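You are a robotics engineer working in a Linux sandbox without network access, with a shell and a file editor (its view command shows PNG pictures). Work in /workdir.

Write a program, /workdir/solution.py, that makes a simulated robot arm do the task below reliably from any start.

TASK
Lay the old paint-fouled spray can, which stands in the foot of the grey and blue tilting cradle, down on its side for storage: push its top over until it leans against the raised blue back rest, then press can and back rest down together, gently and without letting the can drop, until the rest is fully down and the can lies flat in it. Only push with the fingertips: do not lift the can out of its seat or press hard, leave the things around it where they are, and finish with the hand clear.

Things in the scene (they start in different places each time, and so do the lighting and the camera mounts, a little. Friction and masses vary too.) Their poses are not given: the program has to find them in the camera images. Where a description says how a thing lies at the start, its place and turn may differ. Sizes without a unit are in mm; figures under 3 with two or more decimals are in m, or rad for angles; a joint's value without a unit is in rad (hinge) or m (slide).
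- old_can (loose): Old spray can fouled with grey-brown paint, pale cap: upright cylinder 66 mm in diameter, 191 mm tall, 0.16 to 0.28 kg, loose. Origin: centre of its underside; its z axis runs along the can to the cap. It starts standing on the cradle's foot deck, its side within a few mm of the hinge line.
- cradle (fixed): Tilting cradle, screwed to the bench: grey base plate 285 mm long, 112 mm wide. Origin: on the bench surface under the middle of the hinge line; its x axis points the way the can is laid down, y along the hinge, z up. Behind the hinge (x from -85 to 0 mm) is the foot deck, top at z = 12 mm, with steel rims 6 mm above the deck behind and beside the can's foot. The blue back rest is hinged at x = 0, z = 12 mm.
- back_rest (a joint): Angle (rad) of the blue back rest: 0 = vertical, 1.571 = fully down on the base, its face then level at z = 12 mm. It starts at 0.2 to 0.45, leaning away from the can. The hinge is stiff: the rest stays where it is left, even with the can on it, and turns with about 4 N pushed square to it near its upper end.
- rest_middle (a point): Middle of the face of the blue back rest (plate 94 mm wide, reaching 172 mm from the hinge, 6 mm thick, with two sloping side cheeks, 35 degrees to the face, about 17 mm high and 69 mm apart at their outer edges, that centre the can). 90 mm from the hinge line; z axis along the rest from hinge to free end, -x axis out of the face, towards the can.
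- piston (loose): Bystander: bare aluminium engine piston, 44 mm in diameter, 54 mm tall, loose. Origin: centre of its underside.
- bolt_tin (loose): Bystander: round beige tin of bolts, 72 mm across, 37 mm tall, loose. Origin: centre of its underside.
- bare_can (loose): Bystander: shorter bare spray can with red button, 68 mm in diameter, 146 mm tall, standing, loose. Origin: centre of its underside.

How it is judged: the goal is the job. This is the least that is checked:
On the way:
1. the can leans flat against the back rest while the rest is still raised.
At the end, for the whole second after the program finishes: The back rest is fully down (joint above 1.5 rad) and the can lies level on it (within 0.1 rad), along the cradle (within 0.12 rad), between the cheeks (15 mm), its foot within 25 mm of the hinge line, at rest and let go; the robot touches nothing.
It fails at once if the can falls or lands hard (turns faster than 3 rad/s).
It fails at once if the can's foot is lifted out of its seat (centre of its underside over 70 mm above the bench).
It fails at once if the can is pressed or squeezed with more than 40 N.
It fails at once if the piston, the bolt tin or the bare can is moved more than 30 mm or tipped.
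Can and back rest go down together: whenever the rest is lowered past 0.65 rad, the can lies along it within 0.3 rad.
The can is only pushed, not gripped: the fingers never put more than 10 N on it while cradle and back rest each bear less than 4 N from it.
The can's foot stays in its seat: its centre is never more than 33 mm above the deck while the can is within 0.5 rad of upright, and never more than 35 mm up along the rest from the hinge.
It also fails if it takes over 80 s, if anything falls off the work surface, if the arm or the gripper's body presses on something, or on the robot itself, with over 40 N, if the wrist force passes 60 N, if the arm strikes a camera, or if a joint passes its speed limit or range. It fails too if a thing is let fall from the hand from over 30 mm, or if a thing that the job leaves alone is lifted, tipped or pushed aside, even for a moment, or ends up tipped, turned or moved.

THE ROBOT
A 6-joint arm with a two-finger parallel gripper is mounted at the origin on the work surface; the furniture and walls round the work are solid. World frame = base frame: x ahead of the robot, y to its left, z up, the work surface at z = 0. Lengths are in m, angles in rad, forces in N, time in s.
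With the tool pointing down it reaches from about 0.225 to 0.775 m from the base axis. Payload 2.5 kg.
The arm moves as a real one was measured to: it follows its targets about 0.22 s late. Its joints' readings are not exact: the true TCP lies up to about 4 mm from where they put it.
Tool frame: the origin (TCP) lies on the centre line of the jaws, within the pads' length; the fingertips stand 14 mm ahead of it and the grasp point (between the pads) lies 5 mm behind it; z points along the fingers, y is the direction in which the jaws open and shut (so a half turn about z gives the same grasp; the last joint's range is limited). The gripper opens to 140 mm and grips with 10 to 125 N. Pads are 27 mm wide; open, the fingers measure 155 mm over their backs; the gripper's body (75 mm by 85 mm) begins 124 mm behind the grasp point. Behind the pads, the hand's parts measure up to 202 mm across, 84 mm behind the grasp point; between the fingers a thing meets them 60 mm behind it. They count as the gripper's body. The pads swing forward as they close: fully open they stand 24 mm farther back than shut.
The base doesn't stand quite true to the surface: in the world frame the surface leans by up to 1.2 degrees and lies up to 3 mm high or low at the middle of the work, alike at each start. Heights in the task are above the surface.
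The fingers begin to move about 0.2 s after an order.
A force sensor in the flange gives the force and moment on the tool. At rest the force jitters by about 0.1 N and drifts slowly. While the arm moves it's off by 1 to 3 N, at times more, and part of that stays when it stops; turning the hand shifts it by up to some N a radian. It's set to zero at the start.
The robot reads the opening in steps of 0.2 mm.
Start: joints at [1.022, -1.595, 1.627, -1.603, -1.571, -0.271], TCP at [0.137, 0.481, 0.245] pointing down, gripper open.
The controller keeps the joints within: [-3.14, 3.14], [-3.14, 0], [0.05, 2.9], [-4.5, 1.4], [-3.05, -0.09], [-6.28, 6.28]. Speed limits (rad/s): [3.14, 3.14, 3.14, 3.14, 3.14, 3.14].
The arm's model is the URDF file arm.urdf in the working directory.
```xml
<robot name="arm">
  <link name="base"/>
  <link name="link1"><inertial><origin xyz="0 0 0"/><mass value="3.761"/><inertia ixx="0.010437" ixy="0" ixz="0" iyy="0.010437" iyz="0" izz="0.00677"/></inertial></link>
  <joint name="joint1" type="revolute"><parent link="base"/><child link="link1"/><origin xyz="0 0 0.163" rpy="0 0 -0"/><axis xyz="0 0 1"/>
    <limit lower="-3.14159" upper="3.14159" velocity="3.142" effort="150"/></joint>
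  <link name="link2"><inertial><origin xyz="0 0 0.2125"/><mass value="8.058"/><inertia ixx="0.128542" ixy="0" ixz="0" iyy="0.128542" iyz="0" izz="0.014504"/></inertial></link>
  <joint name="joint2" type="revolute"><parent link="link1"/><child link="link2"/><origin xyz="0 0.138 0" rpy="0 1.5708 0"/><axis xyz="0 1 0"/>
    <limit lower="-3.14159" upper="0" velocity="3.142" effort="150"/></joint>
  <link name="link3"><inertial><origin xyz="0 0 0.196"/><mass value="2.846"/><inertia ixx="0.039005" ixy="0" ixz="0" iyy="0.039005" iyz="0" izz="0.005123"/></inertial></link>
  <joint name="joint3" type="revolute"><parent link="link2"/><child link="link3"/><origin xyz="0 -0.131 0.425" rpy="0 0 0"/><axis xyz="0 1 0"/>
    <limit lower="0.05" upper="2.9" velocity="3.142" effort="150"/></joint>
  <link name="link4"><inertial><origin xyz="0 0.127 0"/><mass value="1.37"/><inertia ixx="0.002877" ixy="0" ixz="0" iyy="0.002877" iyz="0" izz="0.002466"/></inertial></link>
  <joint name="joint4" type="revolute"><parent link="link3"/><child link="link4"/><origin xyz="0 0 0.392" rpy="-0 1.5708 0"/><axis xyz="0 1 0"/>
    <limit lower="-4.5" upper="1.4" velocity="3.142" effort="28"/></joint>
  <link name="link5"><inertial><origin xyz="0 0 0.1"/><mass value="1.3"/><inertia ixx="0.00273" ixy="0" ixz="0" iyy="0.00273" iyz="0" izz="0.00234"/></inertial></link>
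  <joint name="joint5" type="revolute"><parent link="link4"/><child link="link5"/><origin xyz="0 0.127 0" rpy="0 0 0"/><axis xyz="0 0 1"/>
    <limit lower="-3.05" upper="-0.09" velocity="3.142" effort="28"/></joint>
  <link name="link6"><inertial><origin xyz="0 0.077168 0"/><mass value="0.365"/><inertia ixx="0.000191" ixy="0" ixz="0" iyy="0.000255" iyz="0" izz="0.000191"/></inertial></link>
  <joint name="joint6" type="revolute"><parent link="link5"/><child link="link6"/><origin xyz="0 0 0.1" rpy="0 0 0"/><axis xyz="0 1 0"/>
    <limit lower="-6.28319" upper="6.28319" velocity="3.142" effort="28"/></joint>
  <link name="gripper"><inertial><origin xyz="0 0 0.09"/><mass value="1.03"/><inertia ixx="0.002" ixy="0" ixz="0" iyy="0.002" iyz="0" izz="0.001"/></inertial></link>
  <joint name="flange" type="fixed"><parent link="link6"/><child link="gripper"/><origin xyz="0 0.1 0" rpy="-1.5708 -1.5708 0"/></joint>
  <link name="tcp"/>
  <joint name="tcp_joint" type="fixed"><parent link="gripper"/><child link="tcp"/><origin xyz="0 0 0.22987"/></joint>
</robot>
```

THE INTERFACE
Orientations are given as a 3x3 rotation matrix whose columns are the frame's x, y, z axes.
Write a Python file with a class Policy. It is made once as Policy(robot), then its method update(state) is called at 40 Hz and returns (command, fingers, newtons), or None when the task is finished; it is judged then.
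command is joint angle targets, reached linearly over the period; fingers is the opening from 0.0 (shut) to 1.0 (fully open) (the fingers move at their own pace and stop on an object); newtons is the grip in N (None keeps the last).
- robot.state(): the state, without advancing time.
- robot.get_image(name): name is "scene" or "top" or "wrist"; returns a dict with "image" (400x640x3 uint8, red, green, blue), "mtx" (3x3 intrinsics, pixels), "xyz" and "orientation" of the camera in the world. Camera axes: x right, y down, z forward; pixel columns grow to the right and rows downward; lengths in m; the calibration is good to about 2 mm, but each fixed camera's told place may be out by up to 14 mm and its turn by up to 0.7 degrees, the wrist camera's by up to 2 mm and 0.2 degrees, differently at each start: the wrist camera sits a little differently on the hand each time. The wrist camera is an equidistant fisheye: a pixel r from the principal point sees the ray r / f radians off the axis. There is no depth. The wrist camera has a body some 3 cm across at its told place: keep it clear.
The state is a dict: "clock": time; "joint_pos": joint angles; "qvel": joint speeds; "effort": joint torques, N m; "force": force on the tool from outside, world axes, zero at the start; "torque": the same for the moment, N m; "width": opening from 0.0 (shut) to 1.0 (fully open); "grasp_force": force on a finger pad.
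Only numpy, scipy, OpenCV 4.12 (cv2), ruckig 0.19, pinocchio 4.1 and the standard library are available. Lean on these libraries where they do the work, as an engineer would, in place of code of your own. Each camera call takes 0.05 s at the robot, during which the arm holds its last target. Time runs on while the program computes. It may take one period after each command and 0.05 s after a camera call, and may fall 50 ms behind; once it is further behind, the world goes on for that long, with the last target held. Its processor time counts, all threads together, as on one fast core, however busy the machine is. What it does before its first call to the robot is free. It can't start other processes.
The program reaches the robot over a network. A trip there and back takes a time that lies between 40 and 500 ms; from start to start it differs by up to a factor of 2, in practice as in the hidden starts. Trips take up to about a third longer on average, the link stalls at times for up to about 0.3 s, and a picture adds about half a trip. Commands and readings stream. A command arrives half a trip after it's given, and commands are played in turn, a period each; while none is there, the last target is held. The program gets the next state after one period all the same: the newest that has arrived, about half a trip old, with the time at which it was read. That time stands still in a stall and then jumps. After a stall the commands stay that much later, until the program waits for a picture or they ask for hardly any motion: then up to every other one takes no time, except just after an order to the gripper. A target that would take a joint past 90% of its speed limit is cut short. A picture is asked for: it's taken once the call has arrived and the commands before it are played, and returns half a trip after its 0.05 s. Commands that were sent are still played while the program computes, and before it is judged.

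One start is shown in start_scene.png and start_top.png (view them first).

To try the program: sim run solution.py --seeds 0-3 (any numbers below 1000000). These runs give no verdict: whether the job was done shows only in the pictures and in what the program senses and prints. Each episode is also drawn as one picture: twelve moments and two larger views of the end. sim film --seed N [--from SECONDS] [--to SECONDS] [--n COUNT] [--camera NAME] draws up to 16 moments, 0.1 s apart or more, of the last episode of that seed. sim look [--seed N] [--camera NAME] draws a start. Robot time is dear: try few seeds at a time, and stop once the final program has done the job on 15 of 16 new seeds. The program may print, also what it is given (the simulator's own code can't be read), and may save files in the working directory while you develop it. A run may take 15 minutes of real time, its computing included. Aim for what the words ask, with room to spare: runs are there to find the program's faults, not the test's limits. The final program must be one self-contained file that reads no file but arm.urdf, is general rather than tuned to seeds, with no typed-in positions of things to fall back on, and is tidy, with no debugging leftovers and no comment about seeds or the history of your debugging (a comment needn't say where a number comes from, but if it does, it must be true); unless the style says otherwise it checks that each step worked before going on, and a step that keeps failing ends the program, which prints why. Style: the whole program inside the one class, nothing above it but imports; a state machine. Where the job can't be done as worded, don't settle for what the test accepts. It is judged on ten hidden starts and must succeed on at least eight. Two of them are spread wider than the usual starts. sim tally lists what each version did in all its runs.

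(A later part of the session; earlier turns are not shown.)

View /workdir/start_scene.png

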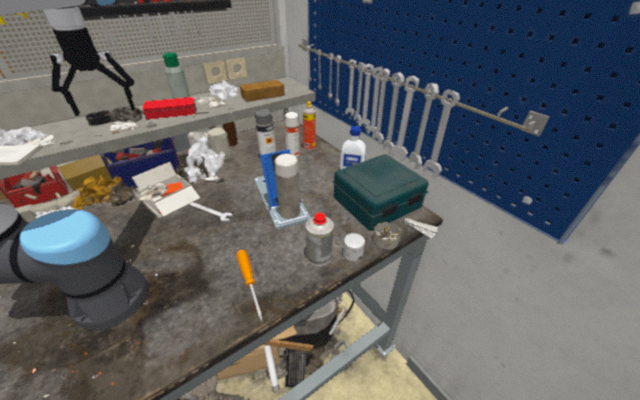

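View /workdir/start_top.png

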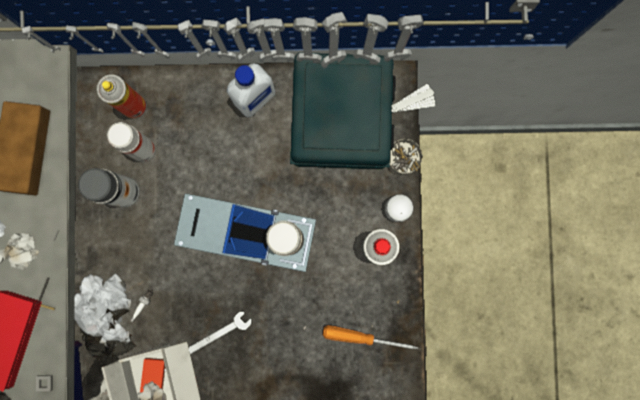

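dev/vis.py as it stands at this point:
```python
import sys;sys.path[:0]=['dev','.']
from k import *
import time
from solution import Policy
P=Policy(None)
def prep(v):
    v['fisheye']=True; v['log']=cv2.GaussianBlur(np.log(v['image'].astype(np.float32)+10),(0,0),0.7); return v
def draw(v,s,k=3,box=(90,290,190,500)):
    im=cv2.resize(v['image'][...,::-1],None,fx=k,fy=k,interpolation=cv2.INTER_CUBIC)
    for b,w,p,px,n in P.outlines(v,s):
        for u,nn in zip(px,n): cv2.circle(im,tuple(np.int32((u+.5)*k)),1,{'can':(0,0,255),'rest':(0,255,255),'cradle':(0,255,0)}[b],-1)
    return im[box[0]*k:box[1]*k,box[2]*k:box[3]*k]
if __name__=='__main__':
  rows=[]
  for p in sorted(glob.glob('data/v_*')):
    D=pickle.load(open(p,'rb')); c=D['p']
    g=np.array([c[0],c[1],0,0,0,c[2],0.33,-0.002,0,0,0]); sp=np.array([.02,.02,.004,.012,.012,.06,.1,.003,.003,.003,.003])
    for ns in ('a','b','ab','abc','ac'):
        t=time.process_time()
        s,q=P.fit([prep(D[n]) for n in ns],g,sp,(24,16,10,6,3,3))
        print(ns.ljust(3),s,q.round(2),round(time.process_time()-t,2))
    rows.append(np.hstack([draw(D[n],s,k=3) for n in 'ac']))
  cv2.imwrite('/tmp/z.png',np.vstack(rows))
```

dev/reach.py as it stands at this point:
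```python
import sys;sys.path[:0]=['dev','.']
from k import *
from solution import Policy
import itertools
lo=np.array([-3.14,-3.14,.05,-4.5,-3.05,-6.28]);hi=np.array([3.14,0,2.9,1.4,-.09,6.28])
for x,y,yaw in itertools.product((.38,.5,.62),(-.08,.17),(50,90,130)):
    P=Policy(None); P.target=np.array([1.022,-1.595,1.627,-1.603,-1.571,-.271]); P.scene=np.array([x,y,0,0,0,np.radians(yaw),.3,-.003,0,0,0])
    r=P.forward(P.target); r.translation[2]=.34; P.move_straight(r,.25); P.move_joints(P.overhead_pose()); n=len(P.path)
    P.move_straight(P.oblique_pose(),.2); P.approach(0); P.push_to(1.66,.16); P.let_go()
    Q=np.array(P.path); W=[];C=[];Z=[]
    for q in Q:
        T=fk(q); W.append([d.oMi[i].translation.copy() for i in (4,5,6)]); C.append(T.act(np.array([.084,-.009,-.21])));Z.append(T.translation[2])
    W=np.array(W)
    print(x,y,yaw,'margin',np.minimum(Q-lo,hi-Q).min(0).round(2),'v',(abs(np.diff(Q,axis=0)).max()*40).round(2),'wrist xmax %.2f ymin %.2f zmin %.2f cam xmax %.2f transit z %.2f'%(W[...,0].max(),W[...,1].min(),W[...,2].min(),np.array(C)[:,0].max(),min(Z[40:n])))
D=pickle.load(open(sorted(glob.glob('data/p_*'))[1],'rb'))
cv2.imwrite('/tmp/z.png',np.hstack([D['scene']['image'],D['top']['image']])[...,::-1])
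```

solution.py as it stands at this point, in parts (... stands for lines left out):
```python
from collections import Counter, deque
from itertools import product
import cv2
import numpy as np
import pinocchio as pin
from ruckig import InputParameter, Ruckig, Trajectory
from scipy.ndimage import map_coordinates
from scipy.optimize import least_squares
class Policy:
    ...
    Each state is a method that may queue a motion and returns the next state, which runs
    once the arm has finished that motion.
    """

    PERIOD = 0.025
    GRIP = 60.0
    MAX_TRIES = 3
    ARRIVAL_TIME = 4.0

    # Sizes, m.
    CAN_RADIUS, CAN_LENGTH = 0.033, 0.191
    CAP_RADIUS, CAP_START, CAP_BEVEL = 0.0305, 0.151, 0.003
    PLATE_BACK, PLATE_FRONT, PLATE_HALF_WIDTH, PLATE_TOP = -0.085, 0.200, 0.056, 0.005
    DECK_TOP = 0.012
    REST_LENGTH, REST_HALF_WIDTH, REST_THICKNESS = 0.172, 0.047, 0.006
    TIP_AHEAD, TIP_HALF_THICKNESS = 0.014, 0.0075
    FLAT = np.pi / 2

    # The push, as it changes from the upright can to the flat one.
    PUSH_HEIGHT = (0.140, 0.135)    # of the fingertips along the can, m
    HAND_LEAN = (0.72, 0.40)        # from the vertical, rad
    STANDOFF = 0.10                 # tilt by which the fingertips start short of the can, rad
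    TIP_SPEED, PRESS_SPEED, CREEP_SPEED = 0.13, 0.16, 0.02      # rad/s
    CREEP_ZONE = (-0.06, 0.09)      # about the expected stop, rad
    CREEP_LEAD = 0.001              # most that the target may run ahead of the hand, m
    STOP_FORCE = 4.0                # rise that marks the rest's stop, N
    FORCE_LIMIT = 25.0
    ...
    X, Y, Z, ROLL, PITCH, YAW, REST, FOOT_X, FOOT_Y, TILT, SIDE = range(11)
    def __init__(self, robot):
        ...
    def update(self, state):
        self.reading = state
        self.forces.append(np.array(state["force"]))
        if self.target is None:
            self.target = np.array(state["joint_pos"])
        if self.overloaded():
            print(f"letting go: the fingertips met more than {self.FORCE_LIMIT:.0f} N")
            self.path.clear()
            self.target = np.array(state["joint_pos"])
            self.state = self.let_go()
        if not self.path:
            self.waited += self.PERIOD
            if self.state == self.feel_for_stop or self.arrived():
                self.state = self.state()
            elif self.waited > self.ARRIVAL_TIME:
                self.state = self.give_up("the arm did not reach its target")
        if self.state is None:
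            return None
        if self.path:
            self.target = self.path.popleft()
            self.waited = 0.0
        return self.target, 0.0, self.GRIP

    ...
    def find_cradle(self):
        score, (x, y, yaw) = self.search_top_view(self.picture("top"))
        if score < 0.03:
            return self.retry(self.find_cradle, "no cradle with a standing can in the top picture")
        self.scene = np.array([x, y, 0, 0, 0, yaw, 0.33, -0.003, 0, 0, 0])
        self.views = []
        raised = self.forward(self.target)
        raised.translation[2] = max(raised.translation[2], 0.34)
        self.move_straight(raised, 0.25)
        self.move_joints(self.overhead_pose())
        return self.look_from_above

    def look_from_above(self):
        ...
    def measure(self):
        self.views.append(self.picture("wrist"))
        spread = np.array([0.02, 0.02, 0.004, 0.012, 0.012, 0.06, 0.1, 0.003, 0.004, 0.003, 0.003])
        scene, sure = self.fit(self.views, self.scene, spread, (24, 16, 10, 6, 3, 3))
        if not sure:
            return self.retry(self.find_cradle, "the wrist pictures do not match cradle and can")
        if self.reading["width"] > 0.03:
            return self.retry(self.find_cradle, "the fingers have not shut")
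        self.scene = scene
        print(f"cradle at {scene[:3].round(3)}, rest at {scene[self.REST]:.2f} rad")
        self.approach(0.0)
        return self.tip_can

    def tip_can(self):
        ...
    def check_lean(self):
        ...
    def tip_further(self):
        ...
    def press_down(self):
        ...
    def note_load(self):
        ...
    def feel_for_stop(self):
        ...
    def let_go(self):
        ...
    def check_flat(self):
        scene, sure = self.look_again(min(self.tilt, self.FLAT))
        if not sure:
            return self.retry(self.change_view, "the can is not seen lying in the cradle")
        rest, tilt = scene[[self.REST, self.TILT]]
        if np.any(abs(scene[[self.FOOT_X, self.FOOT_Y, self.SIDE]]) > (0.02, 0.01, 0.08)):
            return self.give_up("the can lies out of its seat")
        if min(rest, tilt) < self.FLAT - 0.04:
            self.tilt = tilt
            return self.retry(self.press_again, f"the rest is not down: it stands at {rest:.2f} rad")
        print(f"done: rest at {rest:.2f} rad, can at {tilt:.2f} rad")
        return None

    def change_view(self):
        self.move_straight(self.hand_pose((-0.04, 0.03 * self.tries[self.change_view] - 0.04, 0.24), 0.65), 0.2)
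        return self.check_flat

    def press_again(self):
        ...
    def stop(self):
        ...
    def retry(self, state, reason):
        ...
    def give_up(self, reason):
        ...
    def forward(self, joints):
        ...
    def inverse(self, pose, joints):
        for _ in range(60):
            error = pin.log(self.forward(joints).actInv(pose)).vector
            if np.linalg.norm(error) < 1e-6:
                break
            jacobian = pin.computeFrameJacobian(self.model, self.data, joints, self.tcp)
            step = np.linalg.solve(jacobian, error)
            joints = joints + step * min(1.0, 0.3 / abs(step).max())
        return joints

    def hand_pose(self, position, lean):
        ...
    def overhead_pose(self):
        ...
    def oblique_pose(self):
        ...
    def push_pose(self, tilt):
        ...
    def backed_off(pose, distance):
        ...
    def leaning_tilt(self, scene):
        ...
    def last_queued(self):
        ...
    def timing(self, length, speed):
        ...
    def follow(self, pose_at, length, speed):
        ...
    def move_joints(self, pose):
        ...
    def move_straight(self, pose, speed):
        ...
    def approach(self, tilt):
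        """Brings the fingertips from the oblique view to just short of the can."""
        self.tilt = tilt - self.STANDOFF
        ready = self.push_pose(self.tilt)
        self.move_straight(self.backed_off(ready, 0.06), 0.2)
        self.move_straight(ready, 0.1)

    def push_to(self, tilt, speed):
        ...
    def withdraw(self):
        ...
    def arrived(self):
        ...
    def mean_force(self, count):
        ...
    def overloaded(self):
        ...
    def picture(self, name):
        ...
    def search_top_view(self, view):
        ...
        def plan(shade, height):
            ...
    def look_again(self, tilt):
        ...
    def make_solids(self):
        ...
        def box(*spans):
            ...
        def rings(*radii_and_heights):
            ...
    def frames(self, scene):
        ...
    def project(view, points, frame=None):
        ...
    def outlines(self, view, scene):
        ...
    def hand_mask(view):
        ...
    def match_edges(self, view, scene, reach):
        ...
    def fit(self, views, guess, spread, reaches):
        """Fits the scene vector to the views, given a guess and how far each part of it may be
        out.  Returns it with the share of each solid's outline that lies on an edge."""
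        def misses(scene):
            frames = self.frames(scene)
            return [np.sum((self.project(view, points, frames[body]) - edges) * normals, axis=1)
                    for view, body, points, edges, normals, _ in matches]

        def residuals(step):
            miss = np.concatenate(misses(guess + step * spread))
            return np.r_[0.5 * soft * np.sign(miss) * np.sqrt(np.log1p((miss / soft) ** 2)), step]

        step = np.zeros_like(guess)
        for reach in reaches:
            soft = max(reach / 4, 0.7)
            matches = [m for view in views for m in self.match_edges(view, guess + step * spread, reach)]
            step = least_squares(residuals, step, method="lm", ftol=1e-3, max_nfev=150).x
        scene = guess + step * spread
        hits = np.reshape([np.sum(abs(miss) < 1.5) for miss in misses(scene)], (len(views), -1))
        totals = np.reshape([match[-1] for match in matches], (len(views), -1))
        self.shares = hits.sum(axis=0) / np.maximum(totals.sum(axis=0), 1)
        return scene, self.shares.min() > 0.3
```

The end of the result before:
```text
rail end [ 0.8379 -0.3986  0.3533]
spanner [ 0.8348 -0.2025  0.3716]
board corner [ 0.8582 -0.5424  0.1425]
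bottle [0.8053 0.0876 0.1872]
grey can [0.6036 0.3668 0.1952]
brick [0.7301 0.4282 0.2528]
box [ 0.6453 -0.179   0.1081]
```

```bash
cd /workdir; python3 - <<'E'
s=open('solution.py').read()
def rep(a,b):
    global s
    assert s.count(a)==1,a
    s=s.replace(a,b)
rep("HAND_LEAN = (0.72, 0.40) ","HAND_LEAN = (0.65, 0.40) ")
rep("score < 0.03","score < 0.012")
rep('''        self.move_straight(self.backed_off(ready, 0.06), 0.2)
''','''        self.move_straight(pin.SE3(ready.rotation, ready.translation + (0, 0, 0.07)), 0.2)
''')
rep('''        for _ in range(60):
            error = pin.log(self.forward(joints).actInv(pose)).vector
            if np.linalg.norm(error) < 1e-6:
                break
''','''        for _ in range(60):
            error = pin.log(self.forward(joints).actInv(pose)).vector
            inside = (joints > self.model.lowerPositionLimit) & (joints < self.model.upperPositionLimit)
            if np.linalg.norm(error) < 1e-6 and inside.all():
                return joints
''')
rep('''abs(step).max())
        return joints
''','''max(abs(step).max(), 0.3))
        raise ValueError(f"the hand cannot reach {pose.translation.round(3)}")
''')
rep("min(1.0, 0.3 / max(abs(step).max(), 0.3))","0.3 / max(abs(step).max(), 0.3)")
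rep('''                self.state = self.state()
''','''                try:
                    self.state = self.state()
                except ValueError as error:
                    self.state = self.give_up(str(error))
''')
open('solution.py','w').write(s)
E
sed -i 's/(.38,.5,.62)/(.42,.59)/;s/(-.08,.17)/(-.1,.22)/;s/(50,90,130)/(52,90,128)/' dev/reach.py; python3 dev/reach.py
cat > dev/stress.py <<'E'
import sys;sys.path[:0]=['dev','.']
from vis import *
rng=np.random.default_rng(0)
for p in sorted(glob.glob('data/r_*'))[-5:]:
    L,F,_=pickle.load(open(p,'rb'))
    V,g,sp,re,s=F[0]; V=[prep(v) for v in V]; bad=0; errs=[]
    for i in range(20):
        g=s.copy(); g[:2]+=rng.uniform(-.025,.025,2); g[2:5]=0; g[5]+=rng.uniform(-.08,.08); g[6]=.33+rng.uniform(-.08,.08); g[7:]=(-.003,0,0,0)
        r,ok=P.fit(V,g,sp,re); e=abs(r-s)
        if not ok or e[:3].max()>.002 or e[6]>.02: print('  ',ok,(g-s)[[0,1,5,6]],(r-s)[[0,1,2,5,6]],P.shares.round(2))
    print(p)
    sp2,re2=F[1][2],F[1][3]
    for name,v,t in [('upright as lean',V[1],.3),('upright as flat',V[1],1.57)]+[('lean%+.2f'%e,prep(F[1][0][0]),F[1][4][9]+e) for e in (-.1,.1)]+[('flat from %.2f'%e,prep(F[2][0][0]),e) for e in (1.42,1.5,1.64)]:
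        g=s.copy();g[[6,9]]=t; r,ok=P.fit([v],g,sp2,re2); print('   ',name,ok,r[6:].round(3),P.shares.round(2))
E
python3 dev/stress.py
```

```text
0.42 -0.1 52 margin [1.85 1.22 0.72 2.32 0.95 5.55] v 1.08 wrist xmax 0.43 ymin -0.33 zmin 0.38 cam xmax 0.52 transit z 0.29
0.42 -0.1 90 margin [2.12 1.27 0.77 2.5  1.12 5.19] v 0.8 wrist xmax 0.42 ymin -0.40 zmin 0.39 cam xmax 0.50 transit z 0.29
0.42 -0.1 128 margin [2.12 1.06 0.8  2.3  1.34 4.87] v 0.83 wrist xmax 0.60 ymin -0.38 zmin 0.39 cam xmax 0.62 transit z 0.29
0.42 0.22 52 margin [2.12 0.8  0.43 1.99 0.83 5.3 ] v 0.95 wrist xmax 0.42 ymin -0.05 zmin 0.36 cam xmax 0.52 transit z 0.29
0.42 0.22 90 margin [2.12 1.3  0.83 2.28 0.91 5.68] v 0.98 wrist xmax 0.42 ymin -0.14 zmin 0.38 cam xmax 0.50 transit z 0.29
0.42 0.22 128 margin [2.12 1.28 0.86 2.52 1.08 5.26] v 0.79 wrist xmax 0.60 ymin -0.12 zmin 0.39 cam xmax 0.62 transit z 0.29
0.59 -0.1 52 margin [2.12 1.23 1.06 2.31 0.86 5.91] v 0.79 wrist xmax 0.59 ymin -0.33 zmin 0.37 cam xmax 0.69 transit z 0.29
0.59 -0.1 90 margin [2.12 1.02 0.96 2.46 1.03 5.38] v 0.79 wrist xmax 0.59 ymin -0.43 zmin 0.39 cam xmax 0.67 transit z 0.29
data/r_218216177.pkl
    upright as lean False [ 0.338 -0.007 -0.001  0.18  -0.042] [0.09 0.63 1.   0.92 0.99]
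    upright as flat False [ 1.57   0.004  0.003  1.434 -0.021] [0.3  0.21 0.19 0.82 0.78]
    lean-0.10 True [ 0.377 -0.004 -0.001  0.423 -0.01 ] [0.62 0.92 1.   0.94 0.96]
    lean+0.10 True [ 0.391 -0.004 -0.001  0.428 -0.01 ] [0.62 0.92 1.   0.94 0.96]
    flat from 1.42 True [ 1.567 -0.004 -0.     1.572 -0.002] [0.5  1.   1.   0.91 0.98]
    flat from 1.50 True [ 1.571 -0.004 -0.     1.573 -0.002] [0.5  1.   1.   0.91 0.98]
    flat from 1.64 True [ 1.578 -0.004 -0.     1.576 -0.003] [0.5  1.   1.   0.91 0.98]
data/r_218360427.pkl
    upright as lean False [ 0.293 -0.007  0.002  0.186 -0.036] [0.09 0.7  1.   0.94 0.98]
    upright as flat False [ 1.551  0.002 -0.003  1.37  -0.006] [0.22 0.13 0.19 0.85 0.62]
    lean-0.10 True [ 0.312 -0.003  0.002  0.334  0.016] [0.83 0.96 1.   0.94 0.98]
    lean+0.10 True [ 0.319 -0.003  0.002  0.337  0.016] [0.83 0.96 1.   0.94 0.98]
    flat from 1.42 True [ 1.564 -0.005 -0.     1.567 -0.002] [0.52 1.   0.98 0.91 0.98]
    flat from 1.50 True [ 1.574 -0.005 -0.     1.569 -0.002] [0.51 1.   1.   0.91 0.98]
    flat from 1.64 True [ 1.582 -0.005 -0.     1.572 -0.002] [0.51 1.   1.   0.91 0.98]
data/r_218361005.pkl
    upright as lean False [ 0.411 -0.011 -0.004  0.329  0.042] [0.2  0.43 1.   0.85 0.98]
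    upright as flat False [ 1.53   0.005 -0.002  1.451 -0.003] [0.13 0.16 0.15 0.85 0.68]
    lean-0.10 True [ 0.432 -0.004 -0.004  0.461 -0.02 ] [0.91 0.98 1.   0.92 0.98]
    lean+0.10 True [ 0.442 -0.004 -0.004  0.465 -0.02 ] [0.91 0.98 1.   0.92 0.98]
    flat from 1.42 True [ 1.568 -0.005 -0.     1.566 -0.002] [0.46 1.   1.   0.9  0.98]
    flat from 1.50 True [ 1.573 -0.005 -0.     1.567 -0.003] [0.48 1.   1.   0.9  0.98]
    flat from 1.64 True [ 1.582 -0.005 -0.     1.57  -0.003] [0.5  1.   1.   0.9  0.98]
data/r_218361623.pkl
    upright as lean False [ 0.294 -0.005 -0.001  0.116 -0.038] [0.18 0.76 1.   0.92 0.99]
    upright as flat False [ 1.537  0.003  0.005  1.453 -0.005] [0.27 0.11 0.17 0.81 0.9 ]
    lean-0.10 True [ 0.328 -0.003 -0.     0.36  -0.002] [0.94 0.98 1.   0.94 0.98]
    lean+0.10 True [ 0.336 -0.003 -0.     0.363 -0.002] [0.94 0.98 1.   0.94 0.98]
    flat from 1.42 True [ 1.569 -0.004 -0.     1.566 -0.002] [0.52 1.   1.   0.91 0.98]
    flat from 1.50 True [ 1.573 -0.004 -0.     1.568 -0.002] [0.52 1.   1.   0.91 0.98]
    flat from 1.64 True [ 1.58  -0.004 -0.     1.57  -0.002] [0.52 1.   1.   0.91 0.98]
data/r_218362315.pkl
    upright as lean False [ 0.274 -0.006 -0.001  0.187 -0.039] [0.14 0.7  1.   0.89 0.99]
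    upright as flat False [ 1.538 -0.005  0.005  1.393 -0.011] [0.3  0.13 0.25 0.82 0.82]
    lean-0.10 True [ 0.295 -0.003 -0.001  0.32  -0.004] [0.89 0.95 1.   0.94 0.98]
    lean+0.10 True [ 0.303 -0.003 -0.001  0.323 -0.004] [0.89 0.95 1.   0.94 0.98]
    flat from 1.42 True [ 1.568 -0.003  0.     1.571 -0.   ] [0.54 1.   1.   0.9  0.98]
    flat from 1.50 True [ 1.575 -0.004  0.     1.573 -0.   ] [0.55 1.   1.   0.9  0.98]
    flat from 1.64 True [ 1.581 -0.004  0.     1.576 -0.   ] [0.55 1.   1.   0.9  0.98]
Traceback (most recent call last):
  File "/workdir/dev/reach.py", line 9, in <module>
    P.move_straight(P.oblique_pose(),.2); P.approach(0); P.push_to(1.66,.16); P.let_go()
                                          ~~~~~~~~~~^^^
  File "/workdir/solution.py", line 299, in approach
    self.move_straight(pin.SE3(ready.rotation, ready.translation + (0, 0, 0.07)), 0.2)
    ~~~~~~~~~~~~~~~~~~^^^^^^^^^^^^^^^^^^^^^^^^^^^^^^^^^^^^^^^^^^^^^^^^^^^^^^^^^^^^^^^^
  File "/workdir/solution.py", line 292, in move_straight
    self.follow(lambda u: pin.SE3(start.rotation @ pin.exp3(u * turn), start.translation + u * way),
    ~~~~~~~~~~~^^^^^^^^^^^^^^^^^^^^^^^^^^^^^^^^^^^^^^^^^^^^^^^^^^^^^^^^^^^^^^^^^^^^^^^^^^^^^^^^^^^^^
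  File "/workdir/solution.py", line 281, in follow
    self.path.append(self.inverse(pose_at(share), self.last_queued()))
                     ~~~~~~~~~~~~^^^^^^^^^^^^^^^^^^^^^^^^^^^^^^^^^^^^
  File "/workdir/solution.py", line 231, in inverse
    raise ValueError(f"the hand cannot reach {pose.translation.round(3)}")
ValueError: the hand cannot reach [ 0.631 -0.168  0.248]
```

```bash
cd /workdir; cat solution.py dev/tail.py > dev/run.py; sim run dev/run.py --seeds 106,107,111,126 2>&1 || true
(cat dev/run.py; cat <<'E'
_Q=Policy
class Policy(_Q):
    def note_load(s):
        if not s.tries[s.press_again]: return s.let_go()
        return super().note_load()
E
) > dev/retry.py; sim run dev/retry.py --seeds 108
```

```text
seed 106: ran (38.83 s, 0.51 s of it while the program computed)
  peaks (forces smoothed over 0.04 s; joint_speed as a share of its limit): {'wrist_N': 9.49, 'joint_speed': 0.25}
  printed:
      top 0.159 [0.555 0.03  1.484]
      fit [ 0.5623  0.0364 -0.0018 -0.0115  0.0049  1.5155  0.2743 -0.0025 -0.0021  0.0001  0.0002] [0.65 0.99 0.8  0.9  0.99] True
    cradle at [ 0.562  0.036 -0.002], rest at 0.27 rad
      fit [ 0.5612  0.0367 -0.0027 -0.0131  0.0041  1.5186  0.3123 -0.0023 -0.0028  0.3374 -0.018 ] [0.77 0.96 1.   0.92 0.98] True
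    can leans at 0.34 rad on the rest at 0.31 rad
      fit [ 0.5617  0.0365 -0.0022 -0.0117  0.0047  1.5181  1.5752 -0.0027 -0.0001  1.5739 -0.0027] [0.39 1.   0.98 0.91 0.98] True
    done: rest at 1.58 rad, can at 1.57 rad
      look_from_above@0.0 measure@5.0 tip_can@8.0 check_lean@11.8 press_down@16.3 note_load@17.0 feel_for_stop@25.8 check_flat@33.0 end@36.6
      data/r_218572358.pkl
seed 107: ran (37.03 s, 0.56 s of it while the program computed)
  peaks (forces smoothed over 0.04 s; joint_speed as a share of its limit): {'wrist_N': 9.92, 'joint_speed': 0.25}
  printed:
      top 0.154 [0.56 0.03 1.92]
      fit [ 0.5662  0.0434 -0.0027 -0.0084  0.0102  1.9504  0.2164 -0.0046  0.0008 -0.0006  0.0008] [0.67 0.98 0.81 0.77 0.99] True
    cradle at [ 0.566  0.043 -0.003], rest at 0.22 rad
      fit [ 0.5646  0.0444 -0.0029 -0.0102  0.0107  1.9523  0.2346 -0.0039  0.0012  0.2632  0.0088] [0.87 0.94 1.   0.65 0.98] True
    can leans at 0.26 rad on the rest at 0.23 rad
      fit [ 0.5651  0.0444 -0.0041 -0.0087  0.0106  1.9535  1.5776 -0.0047  0.0003  1.5773  0.0004] [0.51 1.   1.   0.76 0.98] True
    done: rest at 1.58 rad, can at 1.58 rad
      look_from_above@0.0 measure@4.9 tip_can@7.8 check_lean@11.5 press_down@15.6 note_load@16.2 feel_for_stop@25.2 check_flat@31.1 end@34.9
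      data/r_218570105.pkl
seed 111: ran (36.71 s, 0.53 s of it while the program computed)
  peaks (forces smoothed over 0.04 s; joint_speed as a share of its limit): {'wrist_N': 10.47, 'joint_speed': 0.27}
  printed:
      top 0.058 [ 0.47  -0.03   1.309]
      fit [ 0.4732 -0.0184 -0.0035 -0.0133  0.0041  1.325   0.2378 -0.0048 -0.0018 -0.0007 -0.    ] [0.62 0.97 0.8  0.93 0.99] True
    cradle at [ 0.473 -0.018 -0.003], rest at 0.24 rad
      fit [ 0.4722 -0.0176 -0.0045 -0.0152  0.0035  1.3273  0.2751 -0.0044 -0.0019  0.3127 -0.0125] [0.87 0.95 1.   0.94 0.98] True
    can leans at 0.31 rad on the rest at 0.28 rad
      fit [ 0.4724 -0.0181 -0.0039 -0.0135  0.0041  1.3272  1.5729 -0.005  -0.0001  1.5747 -0.0041] [0.46 1.   0.97 0.91 0.98] True
    done: rest at 1.57 rad, can at 1.57 rad
      look_from_above@0.0 measure@5.0 tip_can@7.9 check_lean@11.4 press_down@15.8 note_load@16.4 feel_for_stop@25.2 check_flat@30.9 end@34.6
      data/r_218574166.pkl
seed 126: ran (37.75 s, 0.61 s of it while the program computed)
  peaks (forces smoothed over 0.04 s; joint_speed as a share of its limit): {'wrist_N': 9.64, 'joint_speed': 0.25}
  printed:
      top 0.168 [0.545 0.17  2.007]
      fit [ 0.5435  0.1703 -0.0025 -0.0096  0.0125  1.9789  0.324  -0.0045 -0.0027 -0.0001  0.0006] [0.66 0.99 0.76 0.88 0.99] True
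    cradle at [ 0.543  0.17  -0.003], rest at 0.32 rad
      fit [ 0.5421  0.1708 -0.0029 -0.0116  0.0124  1.9807  0.3562 -0.0037 -0.0017  0.3793 -0.008 ] [0.87 0.98 1.   0.92 0.98] True
    can leans at 0.38 rad on the rest at 0.36 rad
      fit [ 0.5425  0.1711 -0.004  -0.01    0.0129  1.9813  1.5773 -0.0053 -0.0001  1.5727 -0.0014] [0.52 1.   1.   0.91 0.98] True
    done: rest at 1.58 rad, can at 1.57 rad
      look_from_above@0.0 measure@4.6 tip_can@7.7 check_lean@11.5 press_down@16.4 note_load@17.1 feel_for_stop@25.5 check_flat@32.0 end@35.6
      data/r_218571841.pkl
seed 106 drawn, picture: /workdir/pics/film_14_106.png
seed 107 drawn, picture: /workdir/pics/film_14_107.png
seed 111 drawn, picture: /workdir/pics/film_14_111.png
seed 126 drawn, picture: /workdir/pics/film_14_126.png
4 run
seed 108: ran (47.91 s, 0.55 s of it while the program computed)
  peaks (forces smoothed over 0.04 s; joint_speed as a share of its limit): {'wrist_N': 11.71, 'joint_speed': 0.26}
  printed:
      top 0.104 [ 0.485 -0.065  1.222]
      fit [ 0.4807 -0.0559 -0.0033 -0.0109  0.0043  1.1786  0.3711 -0.0046 -0.0011 -0.0003  0.0006] [0.69 0.95 0.9  0.91 0.99] True
    cradle at [ 0.481 -0.056 -0.003], rest at 0.37 rad
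      fit [ 0.4801 -0.0546 -0.0038 -0.0115  0.0045  1.18    0.4068 -0.0039  0.0004  0.4311  0.0056] [0.9  0.94 1.   0.94 0.98] True
    can leans at 0.43 rad on the rest at 0.41 rad
      fit [ 0.4805 -0.0545 -0.0047 -0.0113  0.0048  1.181   1.529  -0.0054 -0.0001  1.5254 -0.0019] [0.51 1.   1.   0.88 0.96] True
    trying again: the rest is not down: it stands at 1.53 rad
      fit [ 0.4805 -0.0544 -0.0048 -0.0112  0.0049  1.181   1.5814 -0.0048 -0.0005  1.5748 -0.0025] [0.48 1.   1.   0.88 0.98] True
    done: rest at 1.58 rad, can at 1.57 rad
      look_from_above@0.0 measure@5.1 tip_can@8.1 check_lean@11.8 press_down@17.2 note_load@18.1 check_flat@26.1 press_again@29.7 press_down@30.4 note_load@34.0 feel_for_stop@35.8 check_flat@41.9 end@45.6
      data/r_218620209.pkl
seed 108 drawn, picture: /workdir/pics/film_15_108.png
1 run
```

```bash
cd /workdir; python3 - <<'E'
import pickle,glob,numpy as np
for p in sorted(glob.glob('data/r_*')):
    L,F,_=pickle.load(open(p,'rb'))
    c=[l for l in L if l[1]=='feel_for_stop']; f0=[l for l in L if l[1]=='tip_can'][-1][3]
    a=np.array([l[3] for l in L if l[1]=='note_load'])
    print(p,'stop tilt %.3f'%c[-1][2],'max arc load %.1f'%np.linalg.norm(a-f0,axis=1).max(),'creep fz-base: start %.1f max-before-stop %.1f'%(c[0][3][2]-np.median(a[-100:,2]),max(l[3][2] for l in c[:-40])-np.median(a[-100:,2])))
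E
sim film --seed 3 --from 14.2 --to 15.7 --n 16 --camera wrist; sim film --seed 111 --from 9.5 --to 25 --n 12 --camera scene
```

```text
data/r_218216177.pkl stop tilt 1.582 max arc load 5.9 creep fz-base: start -0.6 max-before-stop -0.1
data/r_218360427.pkl stop tilt 1.566 max arc load 5.9 creep fz-base: start -0.5 max-before-stop 0.0
data/r_218361005.pkl stop tilt 1.579 max arc load 4.3 creep fz-base: start -0.4 max-before-stop 0.0
data/r_218361623.pkl stop tilt 1.564 max arc load 5.2 creep fz-base: start -1.0 max-before-stop 0.0
data/r_218362315.pkl stop tilt 1.567 max arc load 5.4 creep fz-base: start -0.3 max-before-stop 0.1
data/r_218570105.pkl stop tilt 1.571 max arc load 5.4 creep fz-base: start -0.6 max-before-stop -0.3
data/r_218571841.pkl stop tilt 1.573 max arc load 4.5 creep fz-base: start -0.4 max-before-stop 0.1
data/r_218572358.pkl stop tilt 1.578 max arc load 4.3 creep fz-base: start -0.4 max-before-stop 0.1
data/r_218574166.pkl stop tilt 1.571 max arc load 6.4 creep fz-base: start -0.7 max-before-stop 0.0
data/r_218620209.pkl stop tilt 1.570 max arc load 4.3 creep fz-base: start 0.9 max-before-stop 1.5
picture: /workdir/pics/part_0_3.png
picture: /workdir/pics/part_1_111.png
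```

View /workdir/pics/part_0_3.png

View /workdir/pics/part_1_111.png

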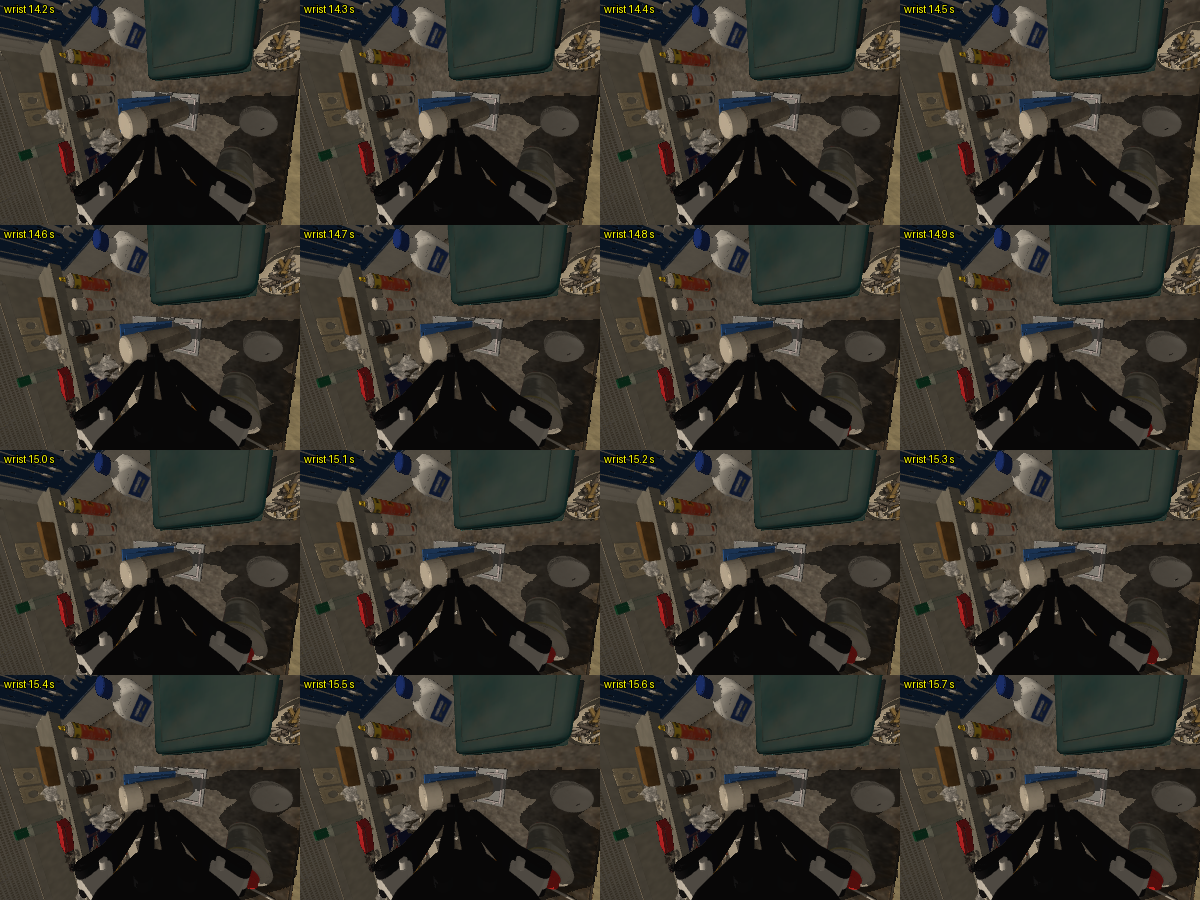

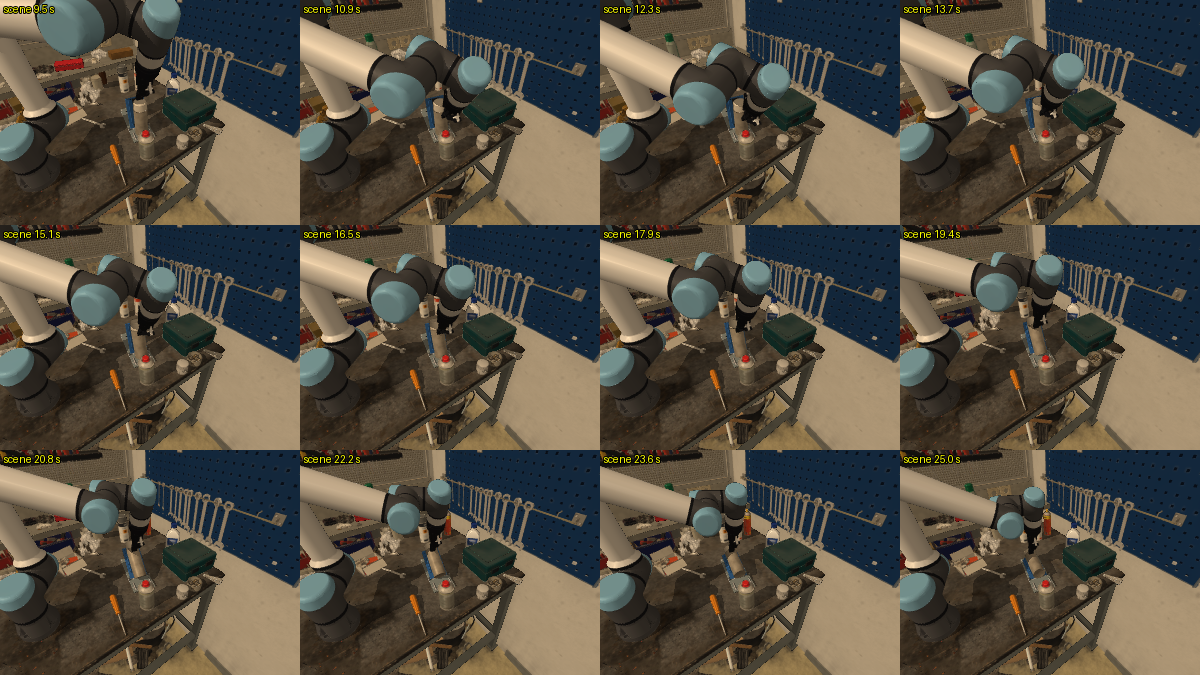

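```bash
cd /workdir; python3 - <<'E'
s=open('solution.py').read()
def rep(a,b):
    global s
    assert s.count(a)==1,a
    s=s.replace(a,b)
rep('''        self.shares = hits.sum(axis=0) / np.maximum(totals.sum(axis=0), 1)
        return scene, self.shares.min() > 0.3''','''        return scene, np.all(hits.sum(axis=0) > self.MIN_OUTLINE_SHARE * totals.sum(axis=0))''')
rep("Returns it with the share of each solid's outline that lies on an edge.","Returns it, and whether enough of each solid's outline then lies on edges.")
rep("score < 0.012","score < self.MIN_TOP_SCORE")
rep('''    ARRIVAL_TIME = 4.0
''','''    ARRIVAL_TIME = 4.0
    MIN_TOP_SCORE = 0.012
    MIN_OUTLINE_SHARE = 0.25
''')
rep("self.FLAT - 0.04:","self.FLAT - 0.03:")
rep('''        self.move_straight(self.hand_pose((-0.04, 0.03 * self.tries[self.change_view] - 0.04, 0.24), 0.65), 0.2)
''','''        sideways = 0.03 * self.tries[self.change_view] - 0.04
        self.move_straight(self.hand_pose((-0.04, sideways, 0.24), 0.65), 0.2)
''')
rep('''        if self.reading["width"] > 0.03:
            return self.retry(self.find_cradle, "the fingers have not shut")
''','''        if self.reading["width"] > 0.03:
            return self.retry(self.find_cradle, "the fingers have not shut")
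''')
open('solution.py','w').write(s)
E
sed -n 1,260p solution.py
```

```text
from collections import Counter, deque
from itertools import product

import cv2
import numpy as np
import pinocchio as pin
from ruckig import InputParameter, Ruckig, Trajectory
from scipy.ndimage import map_coordinates
from scipy.optimize import least_squares


class Policy:
    """Tips the can against the back rest and presses both down with the shut fingertips.

    The top camera finds the cradle roughly; a solid model of cradle, rest and can is then
    fitted to wrist pictures, before the push and again to check each step.  The fingertips'
    wide edge lies across the can and follows an arc about the hinge, and the last
    millimetres are felt with the force sensor.

    Each state is a method that may queue a motion and returns the next state, which runs
    once the arm has finished that motion.
    """

    PERIOD = 0.025
    GRIP = 60.0
    MAX_TRIES = 3
    ARRIVAL_TIME = 4.0
    MIN_TOP_SCORE = 0.012
    MIN_OUTLINE_SHARE = 0.25

    # Sizes, m.
    CAN_RADIUS, CAN_LENGTH = 0.033, 0.191
    CAP_RADIUS, CAP_START, CAP_BEVEL = 0.0305, 0.151, 0.003
    PLATE_BACK, PLATE_FRONT, PLATE_HALF_WIDTH, PLATE_TOP = -0.085, 0.200, 0.056, 0.005
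    DECK_TOP = 0.012
    REST_LENGTH, REST_HALF_WIDTH, REST_THICKNESS = 0.172, 0.047, 0.006
    TIP_AHEAD, TIP_HALF_THICKNESS = 0.014, 0.0075
    FLAT = np.pi / 2

    # The push, as it changes from the upright can to the flat one.
    PUSH_HEIGHT = (0.140, 0.135)    # of the fingertips along the can, m
    HAND_LEAN = (0.65, 0.40)        # from the vertical, rad
    STANDOFF = 0.10                 # tilt by which the fingertips start short of the can, rad
    TIP_SPEED, PRESS_SPEED, CREEP_SPEED = 0.13, 0.16, 0.02      # rad/s
    CREEP_ZONE = (-0.06, 0.09)      # about the expected stop, rad
    CREEP_LEAD = 0.001              # most that the target may run ahead of the hand, m
    STOP_FORCE = 4.0                # rise that marks the rest's stop, N
    FORCE_LIMIT = 25.0

    # The scene vector: the cradle's pose in the world, the rest's angle, and in the cradle's
    # frame the front point of the can's foot, its tilt towards the rest and its sideways lean.
    X, Y, Z, ROLL, PITCH, YAW, REST, FOOT_X, FOOT_Y, TILT, SIDE = range(11)

    def __init__(self, robot):
        self.robot = robot
        self.model = pin.buildModelFromUrdf("arm.urdf")
        self.data = self.model.createData()
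        self.tcp = self.model.getFrameId("tcp")
        self.solids = self.make_solids()
        self.state = self.find_cradle
        self.reading = None
        self.target = None
        self.path = deque()
        self.waited = 0.0
        self.tries = Counter()
        self.forces = deque(maxlen=100)
        self.free_force = None      # the sensor's reading with no load, while pushing
        self.stop_force = None
        self.scene = None
        self.views = []
        self.tilt = 0.0             # tilt of the can that the fingertips are sent to
        self.failure = None

    def update(self, state):
        self.reading = state
        self.forces.append(np.array(state["force"]))
        if self.target is None:
            self.target = np.array(state["joint_pos"])
        if self.overloaded():
            print(f"letting go: the fingertips met more than {self.FORCE_LIMIT:.0f} N")
            self.path.clear()
            self.target = np.array(state["joint_pos"])
            self.state = self.let_go()
        if not self.path:
            self.waited += self.PERIOD
            if self.state == self.feel_for_stop or self.arrived():
                try:
                    self.state = self.state()
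                except ValueError as error:
                    self.state = self.give_up(str(error))
            elif self.waited > self.ARRIVAL_TIME:
                self.state = self.give_up("the arm did not reach its target")
        if self.state is None:
            return None
        if self.path:
            self.target = self.path.popleft()
            self.waited = 0.0
        return self.target, 0.0, self.GRIP

    # ------------------------------------------------------------------ states

    def find_cradle(self):
        score, (x, y, yaw) = self.search_top_view(self.picture("top"))
        if score < self.MIN_TOP_SCORE:
            return self.retry(self.find_cradle, "no cradle with a standing can in the top picture")
        self.scene = np.array([x, y, 0, 0, 0, yaw, 0.33, -0.003, 0, 0, 0])
        self.views = []
        raised = self.forward(self.target)
        raised.translation[2] = max(raised.translation[2], 0.34)
        self.move_straight(raised, 0.25)
        self.move_joints(self.overhead_pose())
        return self.look_from_above

    def look_from_above(self):
        self.views.append(self.picture("wrist"))
        self.move_straight(self.oblique_pose(), 0.2)
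        return self.measure

    def measure(self):
        self.views.append(self.picture("wrist"))
        spread = np.array([0.02, 0.02, 0.004, 0.012, 0.012, 0.06, 0.1, 0.003, 0.004, 0.003, 0.003])
        scene, sure = self.fit(self.views, self.scene, spread, (24, 16, 10, 6, 3, 3))
        if not sure:
            return self.retry(self.find_cradle, "the wrist pictures do not match cradle and can")
        if self.reading["width"] > 0.03:
            return self.retry(self.find_cradle, "the fingers have not shut")
        self.scene = scene
        print(f"cradle at {scene[:3].round(3)}, rest at {scene[self.REST]:.2f} rad")
        self.approach(0.0)
        return self.tip_can

    def tip_can(self):
        self.free_force = self.mean_force(4)
        self.push_to(self.leaning_tilt(self.scene) + 0.035, self.TIP_SPEED)
        return self.check_lean

    def check_lean(self):
        scene, sure = self.look_again(self.tilt)
        if sure and abs(scene[self.TILT] - self.leaning_tilt(scene)) < 0.06:
            print(f"can leans at {scene[self.TILT]:.2f} rad on the rest at {scene[self.REST]:.2f} rad")
            return self.press_down
        return self.retry(self.tip_further, "the can is not seen to lean on the rest")

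    def tip_further(self):
        self.push_to(self.tilt + 0.04, self.TIP_SPEED)
        return self.check_lean

    def press_down(self):
        if self.free_force is None:
            self.free_force = self.mean_force(4)
        self.push_to(self.FLAT + self.CREEP_ZONE[0], self.PRESS_SPEED)
        return self.note_load

    def note_load(self):
        """Sets the force that marks the stop, higher after a press that ended too soon."""
        turning = np.median(self.forces, axis=0)[2]
        self.stop_force = turning + self.STOP_FORCE * (1 + self.tries[self.press_again])
        return self.feel_for_stop

    def feel_for_stop(self):
        """Creeps on, never far ahead of the readings, until the rest meets its stop."""
        if (self.mean_force(2)[2] > self.stop_force or self.tilt > self.FLAT + self.CREEP_ZONE[1]
                or self.waited > self.ARRIVAL_TIME):
            return self.let_go()
        hand = self.forward(self.reading["joint_pos"]).translation
        if hand[2] - self.forward(self.target).translation[2] < self.CREEP_LEAD:
            self.tilt += self.CREEP_SPEED * self.PERIOD
            self.path.append(self.inverse(self.push_pose(self.tilt), self.target))
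        return self.feel_for_stop

    def let_go(self):
        self.withdraw()
        self.move_straight(self.oblique_pose(), 0.2)
        return self.check_flat

    def check_flat(self):
        scene, sure = self.look_again(min(self.tilt, self.FLAT))
        if not sure:
            return self.retry(self.change_view, "the can is not seen lying in the cradle")
        rest, tilt = scene[[self.REST, self.TILT]]
        if np.any(abs(scene[[self.FOOT_X, self.FOOT_Y, self.SIDE]]) > (0.02, 0.01, 0.08)):
            return self.give_up("the can lies out of its seat")
        if min(rest, tilt) < self.FLAT - 0.03:
            self.tilt = tilt
            return self.retry(self.press_again, f"the rest is not down: it stands at {rest:.2f} rad")
        print(f"done: rest at {rest:.2f} rad, can at {tilt:.2f} rad")
        return None

    def change_view(self):
        sideways = 0.03 * self.tries[self.change_view] - 0.04
        self.move_straight(self.hand_pose((-0.04, sideways, 0.24), 0.65), 0.2)
        return self.check_flat

    def press_again(self):
        self.approach(self.tilt)
        return self.press_down

    def stop(self):
        print(f"giving up: {self.failure}")
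        return None

    def retry(self, state, reason):
        self.tries[state] += 1
        if self.tries[state] >= self.MAX_TRIES:
            return self.give_up(reason)
        print(f"trying again: {reason}")
        return state

    def give_up(self, reason):
        """Takes the fingertips off the can, if they are on it, and ends the program."""
        if self.failure is not None:
            return self.stop()
        self.failure = reason
        self.path.clear()
        if self.free_force is not None:
            self.withdraw()
        return self.stop

    # ------------------------------------------------------------------ motion

    def forward(self, joints):
        pin.framesForwardKinematics(self.model, self.data, np.asarray(joints))
        return self.data.oMf[self.tcp].copy()

    def inverse(self, pose, joints):
        for _ in range(60):
            error = pin.log(self.forward(joints).actInv(pose)).vector
            inside = (joints > self.model.lowerPositionLimit) & (joints < self.model.upperPositionLimit)
            if np.linalg.norm(error) < 1e-6 and inside.all():
                return joints
            jacobian = pin.computeFrameJacobian(self.model, self.data, joints, self.tcp)
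            step = np.linalg.solve(jacobian, error)
            joints = joints + step * 0.3 / max(abs(step).max(), 0.3)
        raise ValueError(f"the hand cannot reach {pose.translation.round(3)}")

    def hand_pose(self, position, lean):
        """The hand at a place in the cradle's frame, leaning back over the foot deck, with the
        fingertips' wide edge along the hinge."""
        x, z = np.array([0.0, -1.0, 0.0]), np.array([np.sin(lean), 0.0, -np.cos(lean)])
        return self.frames(self.scene)["cradle"] * pin.SE3(np.c_[x, np.cross(z, x), z], np.array(position))

    def overhead_pose(self):
        return self.hand_pose((0.05, 0.035, 0.29), 0.0)

    def oblique_pose(self):
        return self.hand_pose((-0.06, 0.02, 0.27), 0.5)

    def push_pose(self, tilt):
        """The hand with its fingertips on the can's back when the can is at this tilt."""
        height = np.interp(tilt, (0, self.FLAT), self.PUSH_HEIGHT)
        lean = np.interp(tilt, (0, self.FLAT), self.HAND_LEAN)
        along = np.array([np.sin(tilt), 0, np.cos(tilt)])
        outward = np.array([-np.cos(tilt), 0, np.sin(tilt)])
        offset = 2 * self.CAN_RADIUS + self.TIP_HALF_THICKNESS * abs(np.cos(tilt + lean))
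        sideways = np.interp(tilt, (0, 0.5), (self.scene[self.FOOT_Y], 0))
        foot = np.array([self.scene[self.FOOT_X], sideways, self.DECK_TOP])
        tips = self.hand_pose(foot + height * along + offset * outward, lean)
        return self.backed_off(tips, self.TIP_AHEAD)

    @staticmethod
```

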